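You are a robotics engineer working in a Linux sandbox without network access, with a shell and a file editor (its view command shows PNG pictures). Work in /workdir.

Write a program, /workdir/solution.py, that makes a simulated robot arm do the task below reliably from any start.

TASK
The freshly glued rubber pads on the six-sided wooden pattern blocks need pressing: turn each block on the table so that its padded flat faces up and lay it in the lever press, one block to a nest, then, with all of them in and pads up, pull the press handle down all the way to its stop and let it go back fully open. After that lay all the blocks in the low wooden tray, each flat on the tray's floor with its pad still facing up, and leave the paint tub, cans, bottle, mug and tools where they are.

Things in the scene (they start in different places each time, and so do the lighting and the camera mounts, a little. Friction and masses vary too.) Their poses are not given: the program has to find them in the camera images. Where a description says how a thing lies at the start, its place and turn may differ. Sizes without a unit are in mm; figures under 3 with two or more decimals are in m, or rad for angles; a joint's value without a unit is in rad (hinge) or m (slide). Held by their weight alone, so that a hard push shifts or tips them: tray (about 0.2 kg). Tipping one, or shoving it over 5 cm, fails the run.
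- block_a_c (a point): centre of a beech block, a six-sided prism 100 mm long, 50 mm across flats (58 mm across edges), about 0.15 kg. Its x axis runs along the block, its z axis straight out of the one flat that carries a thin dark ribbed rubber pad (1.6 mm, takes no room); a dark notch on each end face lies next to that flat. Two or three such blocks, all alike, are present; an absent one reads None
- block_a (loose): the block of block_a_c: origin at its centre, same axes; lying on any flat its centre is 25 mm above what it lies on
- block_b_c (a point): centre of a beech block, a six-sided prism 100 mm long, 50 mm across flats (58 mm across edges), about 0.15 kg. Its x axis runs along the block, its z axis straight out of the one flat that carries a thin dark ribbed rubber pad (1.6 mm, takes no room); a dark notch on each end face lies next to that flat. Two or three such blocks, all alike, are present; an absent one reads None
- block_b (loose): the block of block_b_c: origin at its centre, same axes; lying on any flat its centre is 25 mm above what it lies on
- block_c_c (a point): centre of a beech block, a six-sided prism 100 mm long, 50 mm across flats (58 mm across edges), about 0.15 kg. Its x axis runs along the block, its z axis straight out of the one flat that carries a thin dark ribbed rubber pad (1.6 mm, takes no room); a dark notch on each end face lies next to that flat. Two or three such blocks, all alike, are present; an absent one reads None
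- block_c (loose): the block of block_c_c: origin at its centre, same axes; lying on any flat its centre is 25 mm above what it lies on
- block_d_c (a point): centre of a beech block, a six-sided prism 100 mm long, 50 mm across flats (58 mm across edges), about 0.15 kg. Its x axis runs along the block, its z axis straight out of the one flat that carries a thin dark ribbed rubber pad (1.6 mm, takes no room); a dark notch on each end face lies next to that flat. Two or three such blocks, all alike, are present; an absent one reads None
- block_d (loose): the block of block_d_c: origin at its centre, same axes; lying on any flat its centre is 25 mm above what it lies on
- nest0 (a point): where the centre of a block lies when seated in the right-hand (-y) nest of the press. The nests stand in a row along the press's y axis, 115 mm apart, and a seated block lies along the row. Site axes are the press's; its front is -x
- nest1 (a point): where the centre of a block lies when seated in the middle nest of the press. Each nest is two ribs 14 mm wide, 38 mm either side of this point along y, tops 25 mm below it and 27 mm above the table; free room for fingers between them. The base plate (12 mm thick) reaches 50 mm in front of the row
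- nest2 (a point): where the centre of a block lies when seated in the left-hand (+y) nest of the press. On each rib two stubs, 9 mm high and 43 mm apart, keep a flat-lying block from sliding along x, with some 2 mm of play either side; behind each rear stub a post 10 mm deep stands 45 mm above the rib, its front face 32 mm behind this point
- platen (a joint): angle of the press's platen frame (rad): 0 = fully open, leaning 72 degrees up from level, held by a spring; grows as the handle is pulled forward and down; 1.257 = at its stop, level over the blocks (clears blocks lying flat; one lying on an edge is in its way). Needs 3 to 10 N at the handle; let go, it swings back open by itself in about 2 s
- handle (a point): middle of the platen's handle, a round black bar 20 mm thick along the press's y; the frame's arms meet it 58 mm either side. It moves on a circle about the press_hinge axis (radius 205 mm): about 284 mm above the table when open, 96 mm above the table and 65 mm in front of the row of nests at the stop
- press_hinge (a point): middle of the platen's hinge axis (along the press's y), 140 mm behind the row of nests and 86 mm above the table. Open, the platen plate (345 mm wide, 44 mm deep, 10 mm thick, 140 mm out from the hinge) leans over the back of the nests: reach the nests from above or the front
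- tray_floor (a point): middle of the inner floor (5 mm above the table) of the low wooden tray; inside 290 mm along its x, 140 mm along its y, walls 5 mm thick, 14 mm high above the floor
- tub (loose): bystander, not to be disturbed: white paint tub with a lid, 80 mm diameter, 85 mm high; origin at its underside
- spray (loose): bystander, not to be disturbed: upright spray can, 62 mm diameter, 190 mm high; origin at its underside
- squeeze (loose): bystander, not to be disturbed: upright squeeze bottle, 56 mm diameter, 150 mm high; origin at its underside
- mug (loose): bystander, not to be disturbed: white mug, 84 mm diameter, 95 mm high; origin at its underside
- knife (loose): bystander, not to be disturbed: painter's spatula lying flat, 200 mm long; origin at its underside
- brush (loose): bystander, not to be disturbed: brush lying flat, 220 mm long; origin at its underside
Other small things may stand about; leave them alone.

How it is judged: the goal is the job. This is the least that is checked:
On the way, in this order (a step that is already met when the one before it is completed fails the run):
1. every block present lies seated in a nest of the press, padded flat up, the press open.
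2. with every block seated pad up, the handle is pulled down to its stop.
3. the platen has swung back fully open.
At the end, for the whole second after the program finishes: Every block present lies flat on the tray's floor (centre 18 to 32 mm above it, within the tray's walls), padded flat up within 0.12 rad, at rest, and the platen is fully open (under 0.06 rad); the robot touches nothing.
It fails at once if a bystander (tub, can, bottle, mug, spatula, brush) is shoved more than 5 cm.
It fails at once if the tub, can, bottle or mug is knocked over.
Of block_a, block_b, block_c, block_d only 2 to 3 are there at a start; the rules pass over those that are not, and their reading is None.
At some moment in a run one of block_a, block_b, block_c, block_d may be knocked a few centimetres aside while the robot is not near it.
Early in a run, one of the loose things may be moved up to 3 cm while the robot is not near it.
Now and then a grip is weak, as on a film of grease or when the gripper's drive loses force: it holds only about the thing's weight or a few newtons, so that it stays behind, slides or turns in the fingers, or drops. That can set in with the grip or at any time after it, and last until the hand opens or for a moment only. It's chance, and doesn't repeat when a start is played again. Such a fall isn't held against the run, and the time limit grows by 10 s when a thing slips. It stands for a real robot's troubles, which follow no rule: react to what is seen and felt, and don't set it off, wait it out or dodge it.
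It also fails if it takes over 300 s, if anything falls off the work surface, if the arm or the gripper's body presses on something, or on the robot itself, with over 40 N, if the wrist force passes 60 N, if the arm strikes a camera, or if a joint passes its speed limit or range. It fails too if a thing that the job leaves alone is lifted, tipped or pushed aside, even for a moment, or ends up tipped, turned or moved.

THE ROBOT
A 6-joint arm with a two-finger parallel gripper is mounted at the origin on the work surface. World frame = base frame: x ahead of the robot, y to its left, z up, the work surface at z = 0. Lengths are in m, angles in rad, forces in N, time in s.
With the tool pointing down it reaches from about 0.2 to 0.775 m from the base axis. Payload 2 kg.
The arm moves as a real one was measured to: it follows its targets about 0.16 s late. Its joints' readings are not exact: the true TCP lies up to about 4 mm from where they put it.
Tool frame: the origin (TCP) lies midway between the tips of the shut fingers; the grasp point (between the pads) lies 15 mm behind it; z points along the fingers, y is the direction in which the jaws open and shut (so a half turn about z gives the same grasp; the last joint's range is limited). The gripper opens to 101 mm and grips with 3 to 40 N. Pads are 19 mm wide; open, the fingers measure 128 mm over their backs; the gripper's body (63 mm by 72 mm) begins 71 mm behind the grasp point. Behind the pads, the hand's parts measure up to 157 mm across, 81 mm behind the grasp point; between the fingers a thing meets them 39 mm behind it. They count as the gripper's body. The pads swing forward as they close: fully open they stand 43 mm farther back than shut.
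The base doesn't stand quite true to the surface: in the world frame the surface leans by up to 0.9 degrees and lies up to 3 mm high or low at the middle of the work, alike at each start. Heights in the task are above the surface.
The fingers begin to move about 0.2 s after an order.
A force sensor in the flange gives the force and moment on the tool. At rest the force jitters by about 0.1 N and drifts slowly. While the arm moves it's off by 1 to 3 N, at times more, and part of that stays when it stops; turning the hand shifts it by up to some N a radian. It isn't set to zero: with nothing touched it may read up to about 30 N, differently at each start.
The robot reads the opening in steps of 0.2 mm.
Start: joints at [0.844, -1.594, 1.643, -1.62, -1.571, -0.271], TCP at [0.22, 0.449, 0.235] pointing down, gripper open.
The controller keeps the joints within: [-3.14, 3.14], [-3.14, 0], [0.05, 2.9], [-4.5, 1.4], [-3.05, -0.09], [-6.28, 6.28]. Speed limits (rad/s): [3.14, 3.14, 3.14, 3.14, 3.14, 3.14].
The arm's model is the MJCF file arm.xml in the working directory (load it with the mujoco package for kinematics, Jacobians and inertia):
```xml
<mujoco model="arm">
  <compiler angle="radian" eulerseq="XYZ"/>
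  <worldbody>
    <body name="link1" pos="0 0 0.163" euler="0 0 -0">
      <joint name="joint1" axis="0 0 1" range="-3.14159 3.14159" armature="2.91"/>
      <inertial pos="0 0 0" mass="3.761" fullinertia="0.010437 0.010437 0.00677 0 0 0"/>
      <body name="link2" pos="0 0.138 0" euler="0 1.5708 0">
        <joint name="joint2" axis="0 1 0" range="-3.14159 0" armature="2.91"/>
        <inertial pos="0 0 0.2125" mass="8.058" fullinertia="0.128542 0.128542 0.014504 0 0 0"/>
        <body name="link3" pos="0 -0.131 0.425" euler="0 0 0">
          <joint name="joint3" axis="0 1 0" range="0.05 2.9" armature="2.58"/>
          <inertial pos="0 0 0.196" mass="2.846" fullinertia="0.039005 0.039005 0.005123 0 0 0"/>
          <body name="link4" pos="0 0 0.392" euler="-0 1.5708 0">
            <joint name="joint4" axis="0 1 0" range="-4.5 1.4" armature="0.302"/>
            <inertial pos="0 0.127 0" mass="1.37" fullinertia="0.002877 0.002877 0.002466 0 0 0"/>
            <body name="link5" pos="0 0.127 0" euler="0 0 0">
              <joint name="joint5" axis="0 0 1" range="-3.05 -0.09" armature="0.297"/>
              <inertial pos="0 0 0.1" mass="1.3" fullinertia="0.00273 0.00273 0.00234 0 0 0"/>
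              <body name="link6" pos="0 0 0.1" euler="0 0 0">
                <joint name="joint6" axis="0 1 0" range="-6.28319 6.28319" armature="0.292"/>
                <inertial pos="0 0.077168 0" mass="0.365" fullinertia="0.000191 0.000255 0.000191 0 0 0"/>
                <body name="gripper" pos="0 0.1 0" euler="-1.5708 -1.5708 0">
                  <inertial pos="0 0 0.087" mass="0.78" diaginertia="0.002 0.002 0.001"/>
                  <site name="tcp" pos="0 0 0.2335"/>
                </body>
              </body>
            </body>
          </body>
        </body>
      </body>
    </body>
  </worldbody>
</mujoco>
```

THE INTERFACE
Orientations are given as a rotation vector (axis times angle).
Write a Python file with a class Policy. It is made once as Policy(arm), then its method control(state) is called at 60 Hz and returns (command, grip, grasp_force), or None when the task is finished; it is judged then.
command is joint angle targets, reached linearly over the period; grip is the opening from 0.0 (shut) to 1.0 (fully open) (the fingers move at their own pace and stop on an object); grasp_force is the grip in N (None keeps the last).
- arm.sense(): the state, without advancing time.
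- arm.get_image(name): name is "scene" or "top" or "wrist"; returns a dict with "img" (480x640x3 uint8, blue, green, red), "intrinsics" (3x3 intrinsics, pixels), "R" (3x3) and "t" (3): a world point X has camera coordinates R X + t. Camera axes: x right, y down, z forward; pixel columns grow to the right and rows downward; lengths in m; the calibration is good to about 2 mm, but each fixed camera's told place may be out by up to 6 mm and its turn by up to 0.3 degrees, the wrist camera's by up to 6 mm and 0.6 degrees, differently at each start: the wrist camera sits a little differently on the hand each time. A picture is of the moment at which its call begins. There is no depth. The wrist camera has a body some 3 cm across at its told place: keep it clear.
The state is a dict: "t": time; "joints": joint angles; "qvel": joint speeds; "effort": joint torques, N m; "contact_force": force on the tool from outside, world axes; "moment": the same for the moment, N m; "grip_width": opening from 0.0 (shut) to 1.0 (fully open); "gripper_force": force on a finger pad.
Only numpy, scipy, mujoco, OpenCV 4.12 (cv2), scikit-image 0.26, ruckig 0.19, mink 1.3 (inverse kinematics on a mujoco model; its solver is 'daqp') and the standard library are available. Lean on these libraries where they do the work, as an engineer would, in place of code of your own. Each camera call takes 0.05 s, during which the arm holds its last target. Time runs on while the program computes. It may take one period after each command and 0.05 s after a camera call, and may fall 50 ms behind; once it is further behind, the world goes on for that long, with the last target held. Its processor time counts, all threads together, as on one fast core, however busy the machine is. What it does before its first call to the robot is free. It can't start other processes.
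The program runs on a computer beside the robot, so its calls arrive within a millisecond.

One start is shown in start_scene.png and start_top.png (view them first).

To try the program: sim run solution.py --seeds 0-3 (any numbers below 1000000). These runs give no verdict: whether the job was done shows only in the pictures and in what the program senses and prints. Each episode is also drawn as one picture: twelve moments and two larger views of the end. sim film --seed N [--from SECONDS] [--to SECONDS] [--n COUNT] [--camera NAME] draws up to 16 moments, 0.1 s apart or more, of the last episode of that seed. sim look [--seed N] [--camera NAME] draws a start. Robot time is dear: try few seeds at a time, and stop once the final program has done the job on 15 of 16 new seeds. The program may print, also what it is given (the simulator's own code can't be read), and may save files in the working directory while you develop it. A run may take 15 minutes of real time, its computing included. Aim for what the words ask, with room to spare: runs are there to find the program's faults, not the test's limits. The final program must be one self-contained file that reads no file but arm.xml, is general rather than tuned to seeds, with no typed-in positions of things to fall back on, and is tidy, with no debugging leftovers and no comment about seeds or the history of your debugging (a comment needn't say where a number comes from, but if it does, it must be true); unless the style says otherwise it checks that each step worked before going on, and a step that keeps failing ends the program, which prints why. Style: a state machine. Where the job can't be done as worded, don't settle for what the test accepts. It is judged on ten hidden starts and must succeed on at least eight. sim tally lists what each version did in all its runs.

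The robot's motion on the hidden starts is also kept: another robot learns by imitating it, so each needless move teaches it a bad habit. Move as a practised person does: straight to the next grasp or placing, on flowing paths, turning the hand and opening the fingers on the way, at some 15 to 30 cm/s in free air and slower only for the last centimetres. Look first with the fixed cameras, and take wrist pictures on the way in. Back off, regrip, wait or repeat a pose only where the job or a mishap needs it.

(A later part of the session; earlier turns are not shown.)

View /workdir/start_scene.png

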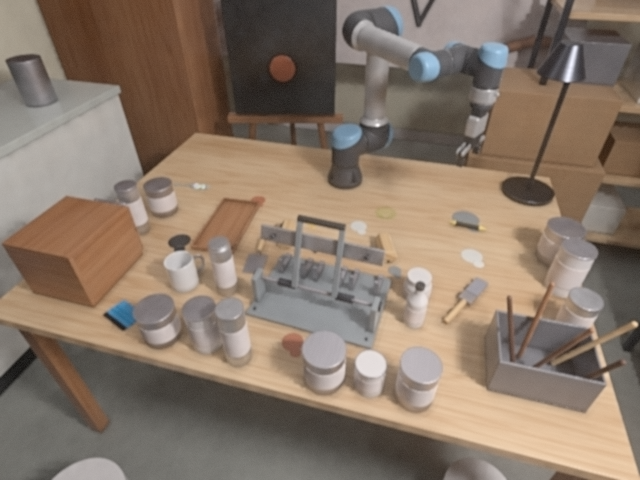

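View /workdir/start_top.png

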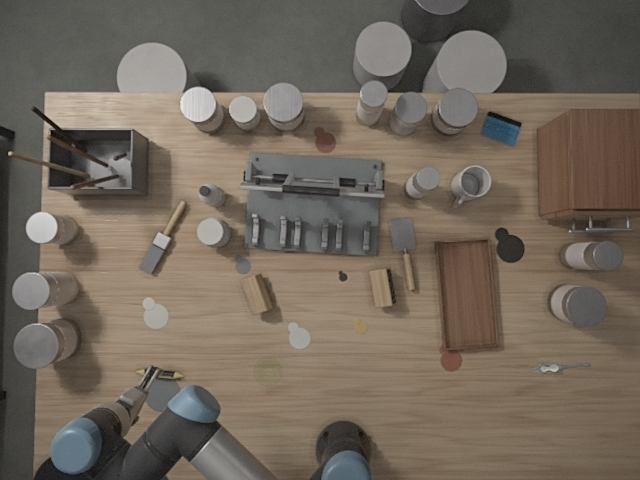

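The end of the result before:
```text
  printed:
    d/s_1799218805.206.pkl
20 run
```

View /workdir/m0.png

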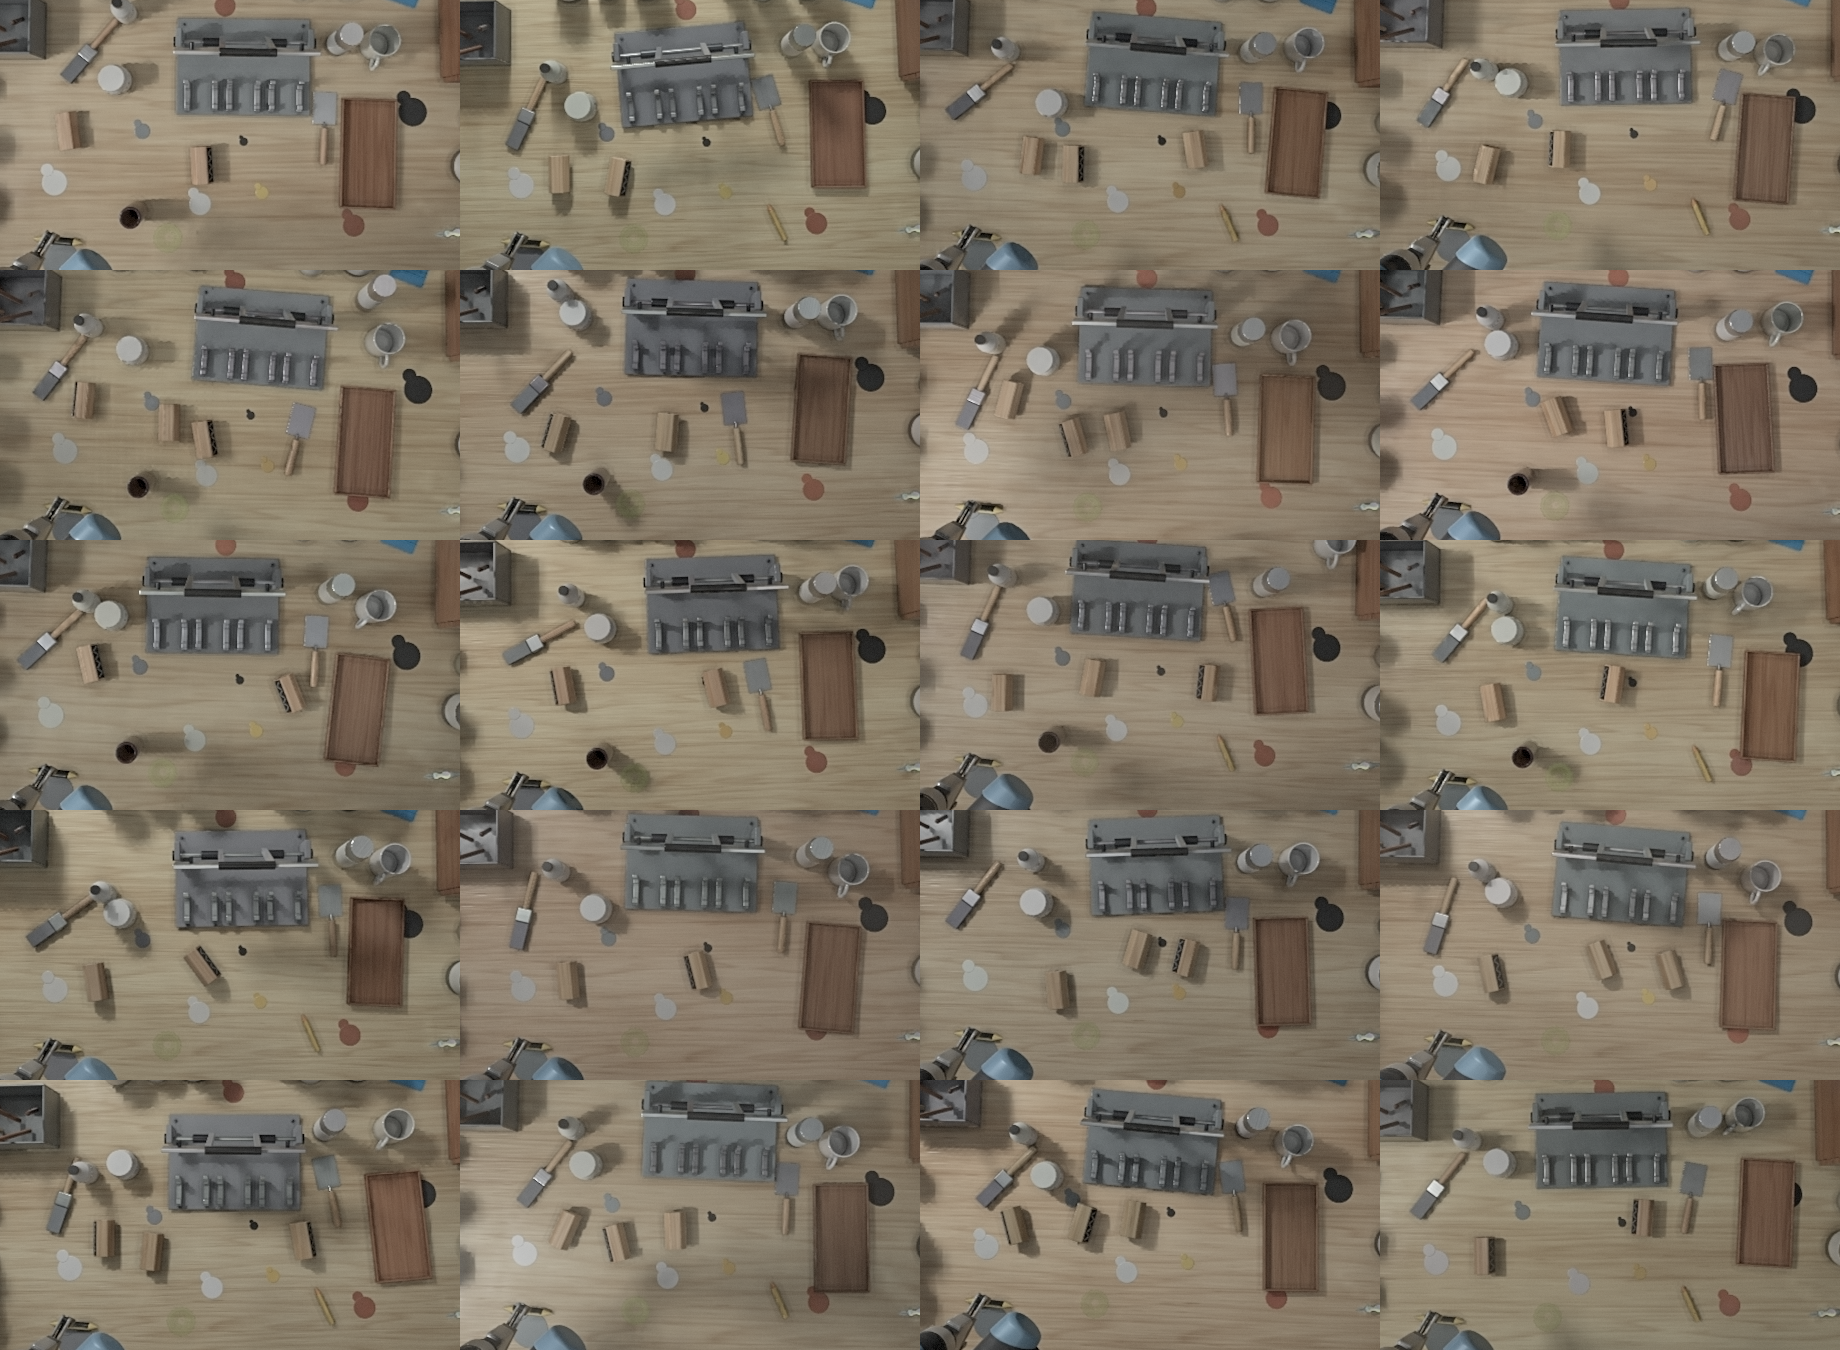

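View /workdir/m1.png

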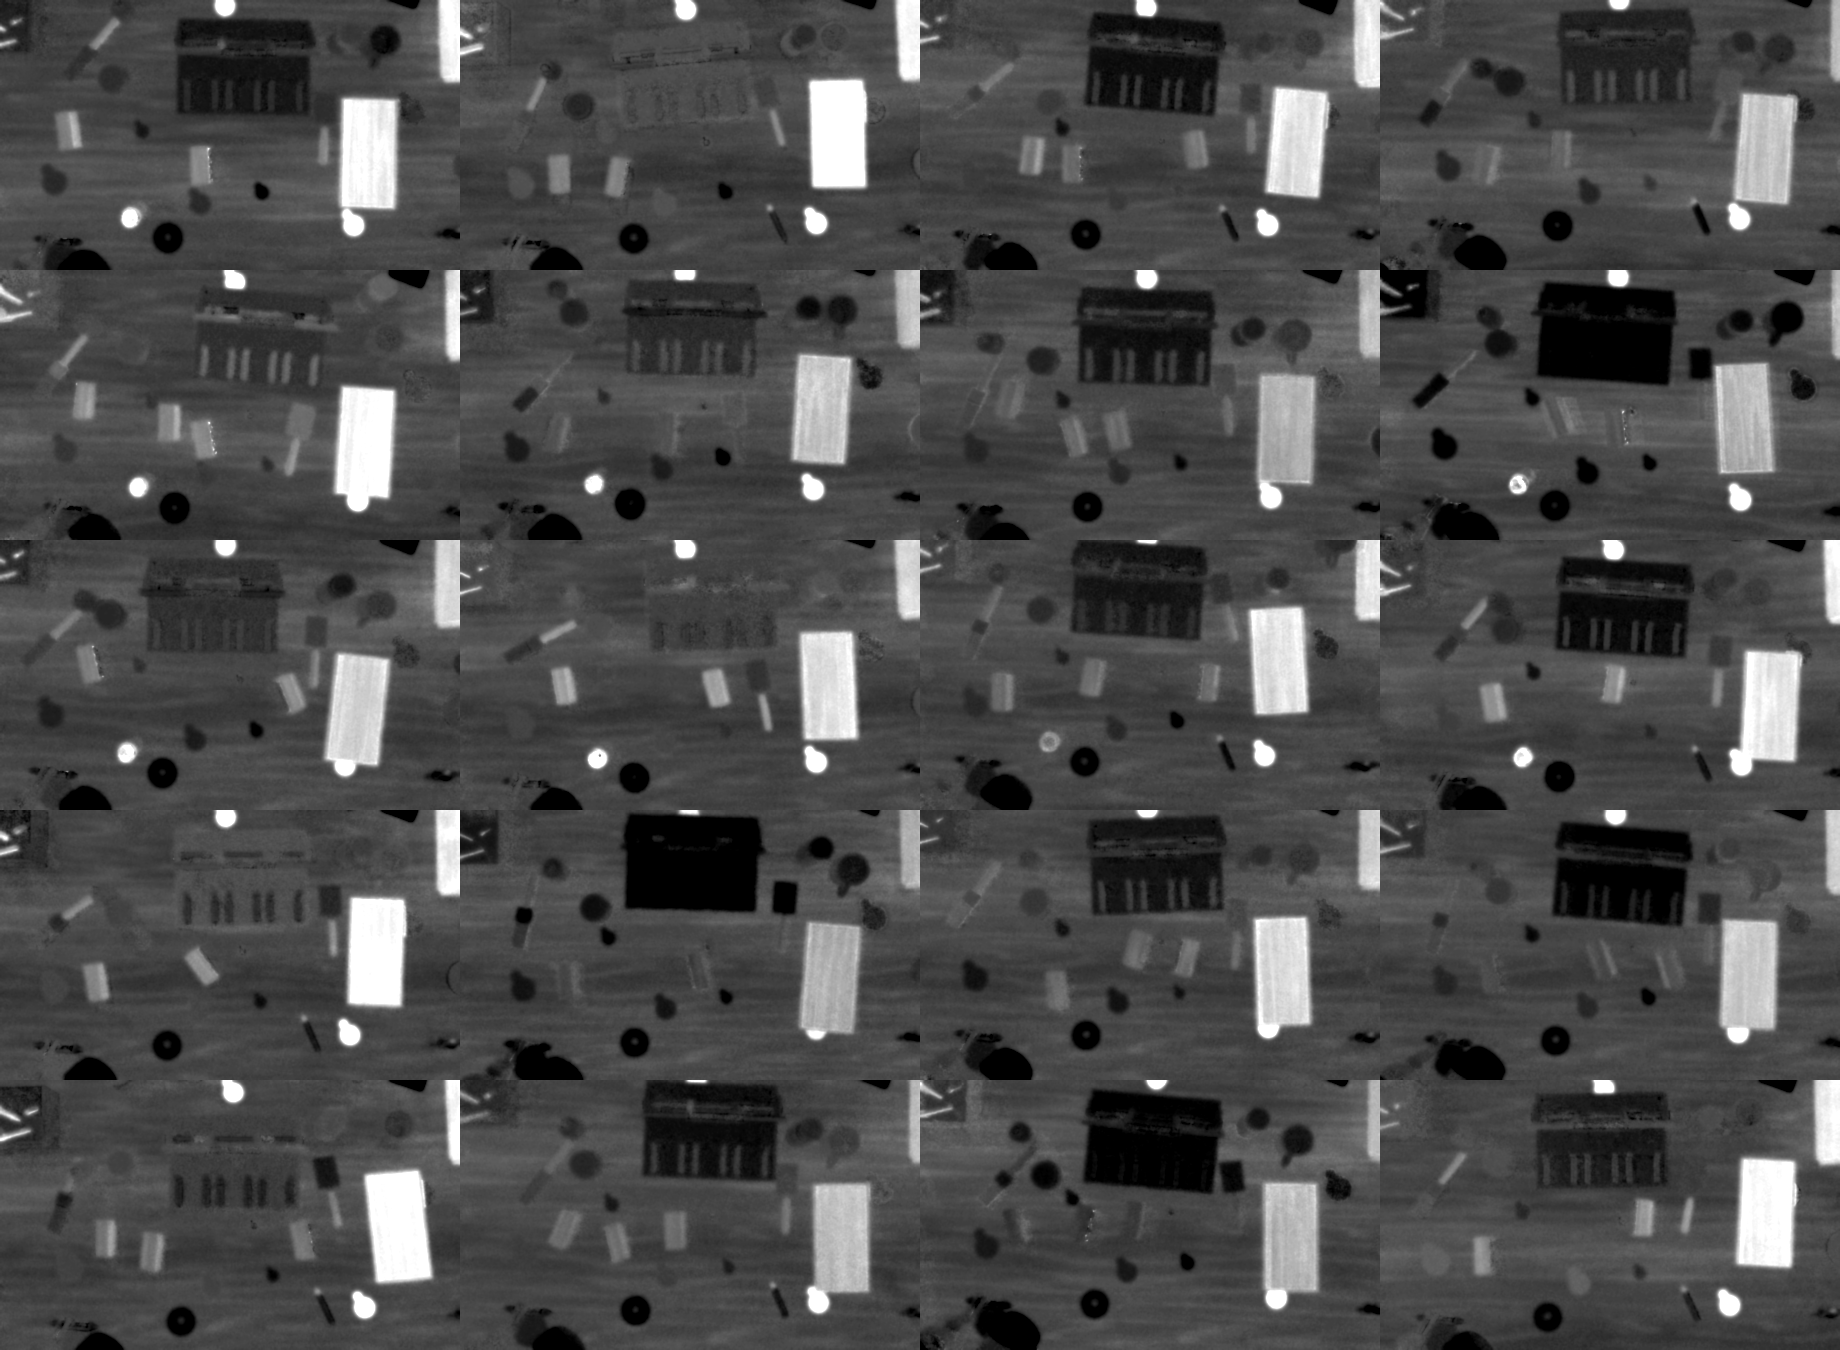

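```bash
cd /workdir; python3 - <<'E'
import re,os,pickle,cv2,numpy as np
O=[];H=[]
for s in range(20):
    r=pickle.load(open(f'd/start{s}.pkl','rb'));I=r[0][2]['img'][140:410,100:560];O.append(r[2][2]['img'])
    L=np.log(cv2.GaussianBlur(I.astype('f4'),(0,0),.8)+4);h=(L[...,2]-L[...,0]);print(np.median(h),end=' ');h-=np.median(h)
    H.append(np.clip(h*600+120,0,255).astype('u1'))
cv2.imwrite('m1.png',np.vstack([np.hstack(H[i:i+4]) for i in range(0,20,4)]))
X=[O[i] for i in (3,5,7,13,15,18,9,12,14)]
cv2.imwrite('m0.png',np.vstack([np.hstack(X[i:i+3]) for i in range(0,9,3)]))
E
```

View /workdir/m1.png

View /workdir/m0.png

```text
0.2555461 0.25564647 0.24838781 0.25921082 0.26021647 0.25426197 0.25569773 0.2607987 0.24714088 0.2611363 0.24596596 0.25507665 0.2521646 0.25063276 0.22930527 0.25458813 0.24706125 0.22150254 0.26191092 0.2483542
```

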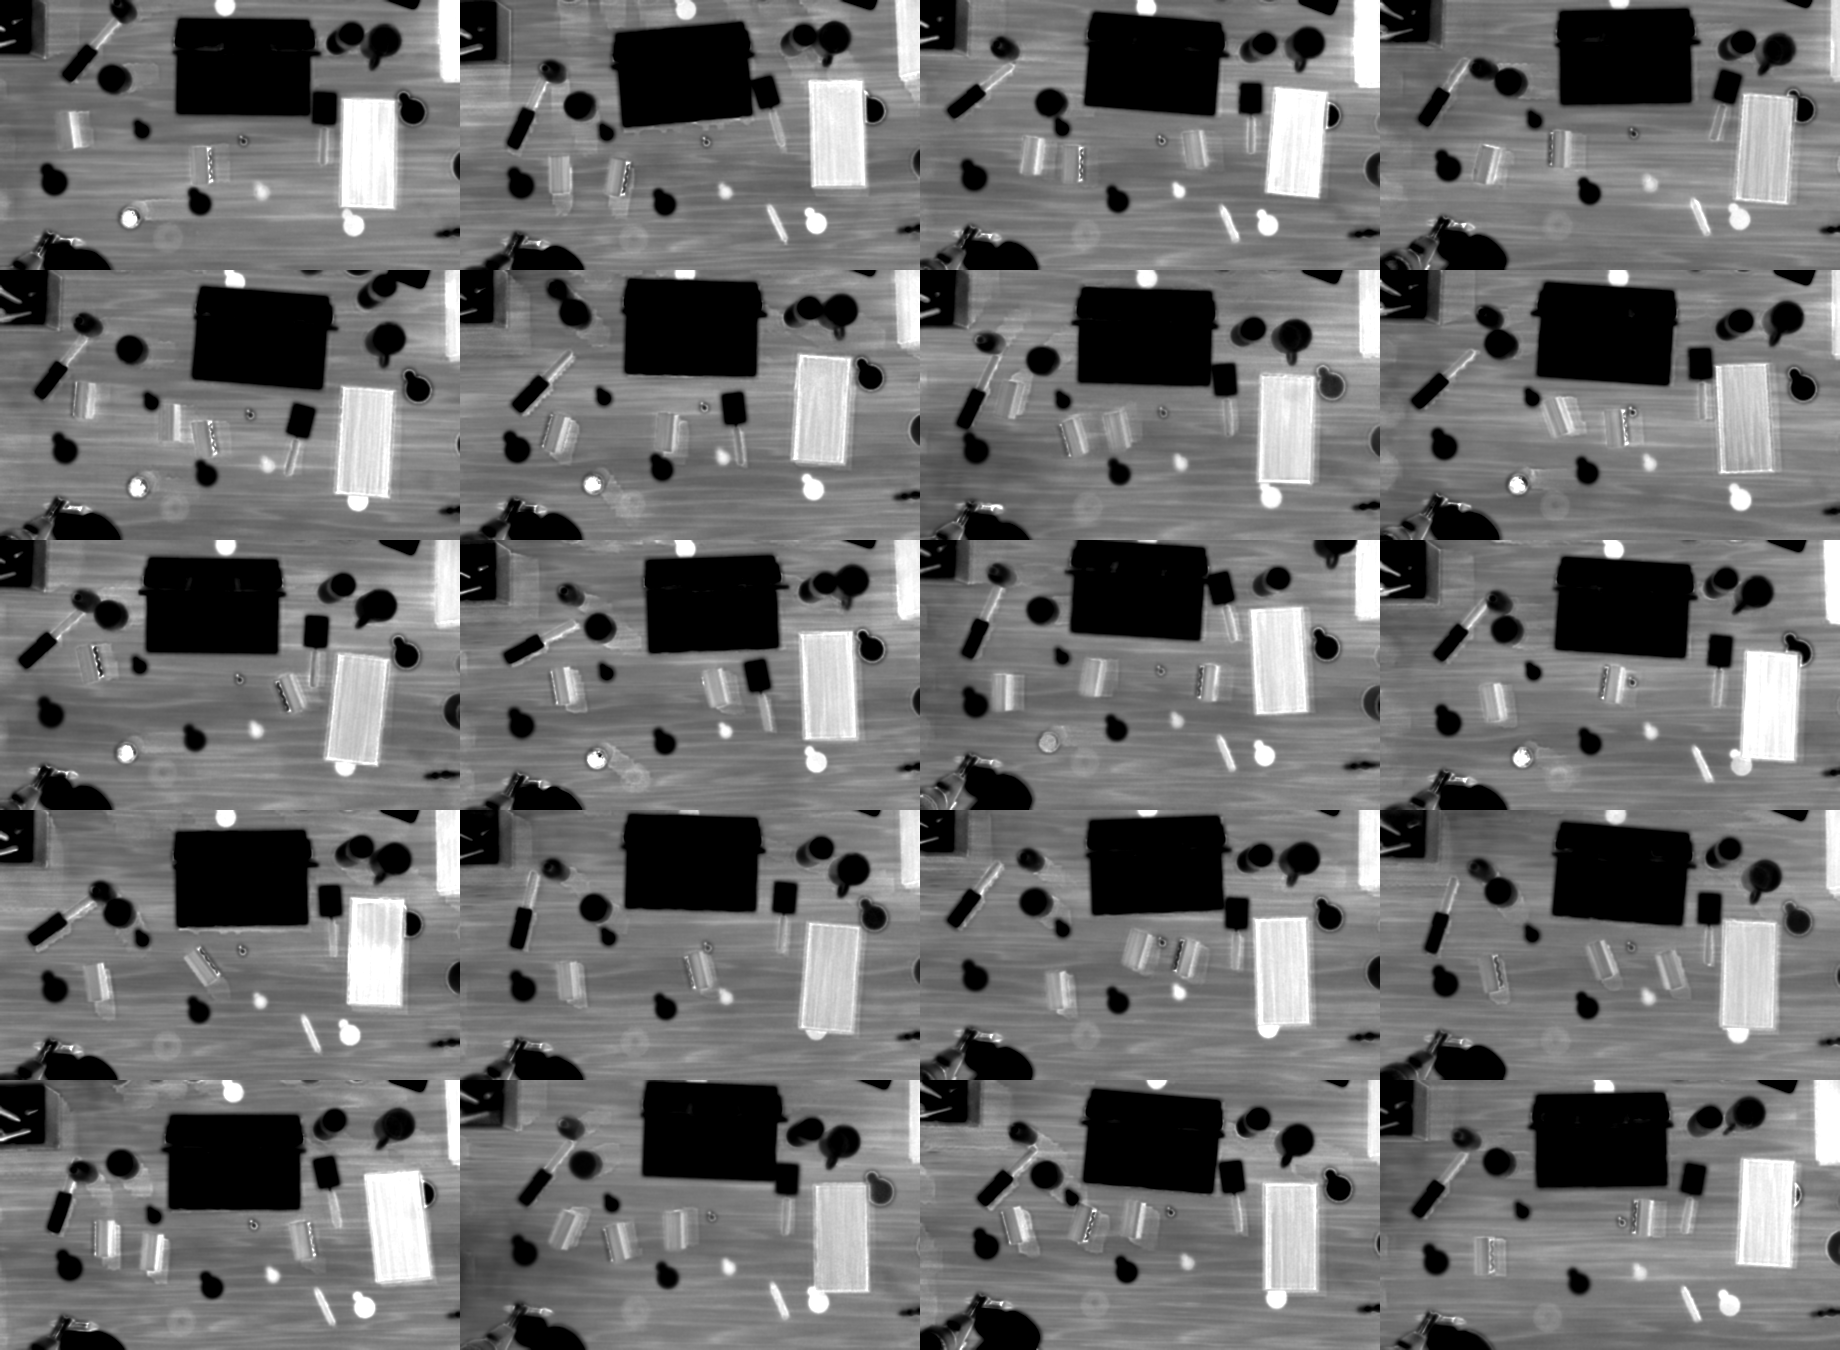

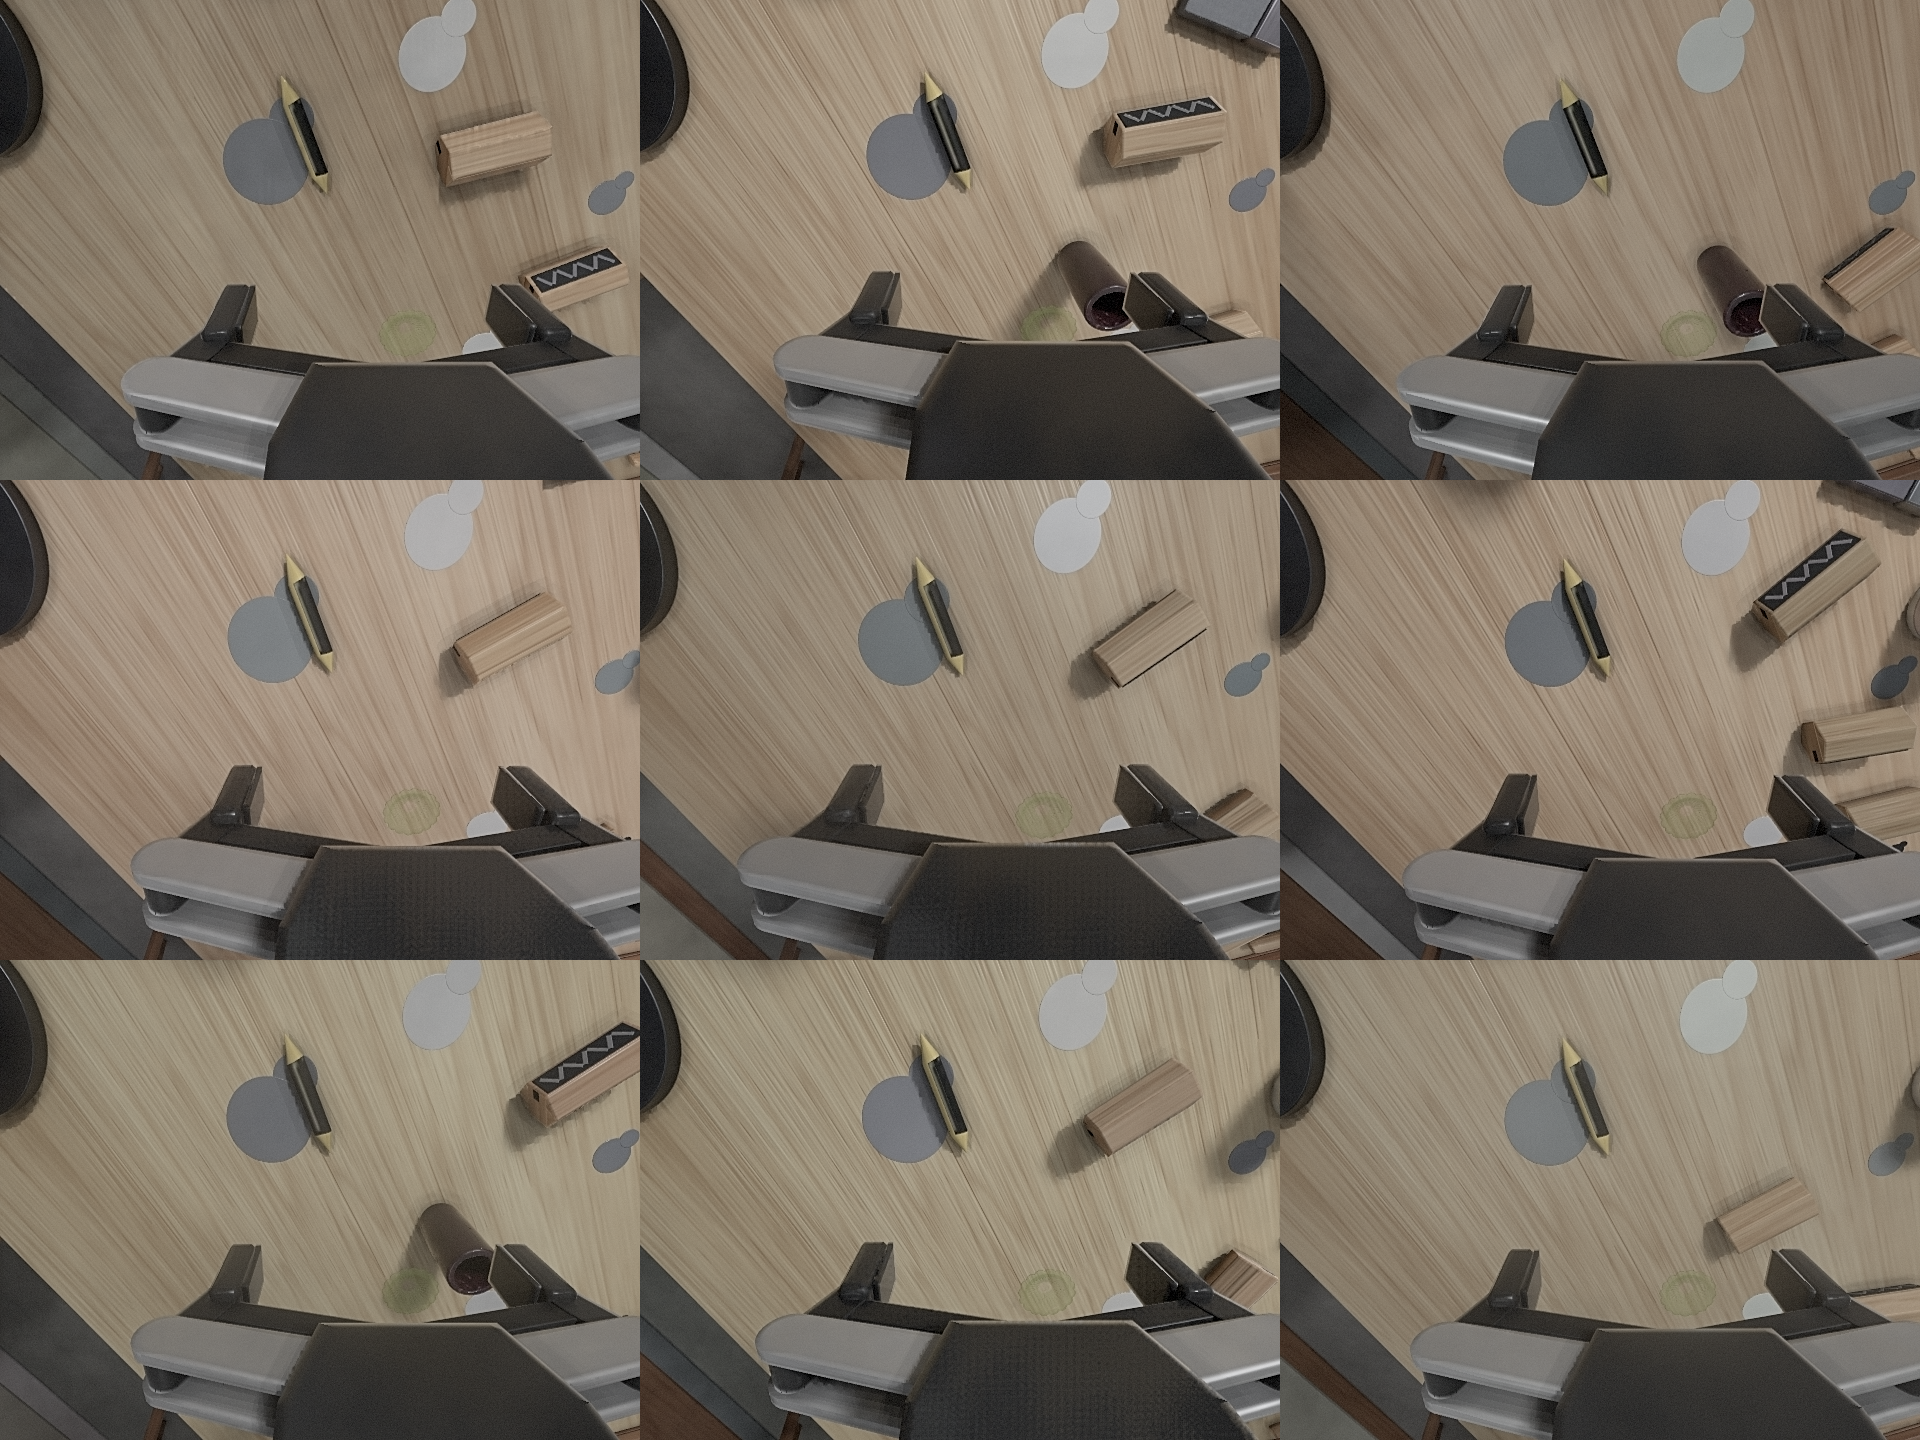

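```bash
cd /workdir; cat > z.py <<'E'
import cv2,numpy as np
def zoom(I,x0,y0,x1,y1,f,step=10,gain=1.5):
    a=cv2.resize(cv2.convertScaleAbs(I[y0:y1,x0:x1],alpha=gain),None,fx=f,fy=f,interpolation=cv2.INTER_CUBIC)
    for x in range(-(-x0//step)*step,x1,step):
        for y in range(-(-y0//step)*step,y1,step): cv2.circle(a,(int((x-x0+.5)*f),int((y-y0+.5)*f)),1,(0,255,0),-1)
        cv2.putText(a,str(x),(int((x-x0+.5)*f)-12,10),0,.4,(255,0,0))
    for y in range(-(-y0//step)*step,y1,step): cv2.putText(a,str(y),(0,int((y-y0+.5)*f)+4),0,.4,(0,0,255))
    return a
E
python3 - <<'E'
import pickle,glob
from z import *
s0=pickle.load(open('d/start2.pkl','rb'))[0][2]['t']
for f in glob.glob('d/p_*'):
    rec,_=pickle.load(open(f,'rb'))
    if np.allclose(rec[0][2]['t'],s0): break
pickle.dump(rec,open('d/grip2.pkl','wb'))
I=[r[2]['img'] for r in rec[2:8]];print([r[1]['grip_width'] for r in rec[2:8]])
cv2.imwrite('m0.png',np.vstack([zoom(I[0],120,280,380,480,5),zoom(I[0],380,280,640,480,5)]))
cv2.imwrite('m1.png',np.vstack([zoom(i,230,240,520,310,5) for i in I[1:]]))
E
```

View /workdir/m0.png

View /workdir/m1.png

```text
[0.9997619047619049, 0.8500000000000001, 0.7002380952380952, 0.4998809523809524, 0.2509523809523809, -0.0]
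```

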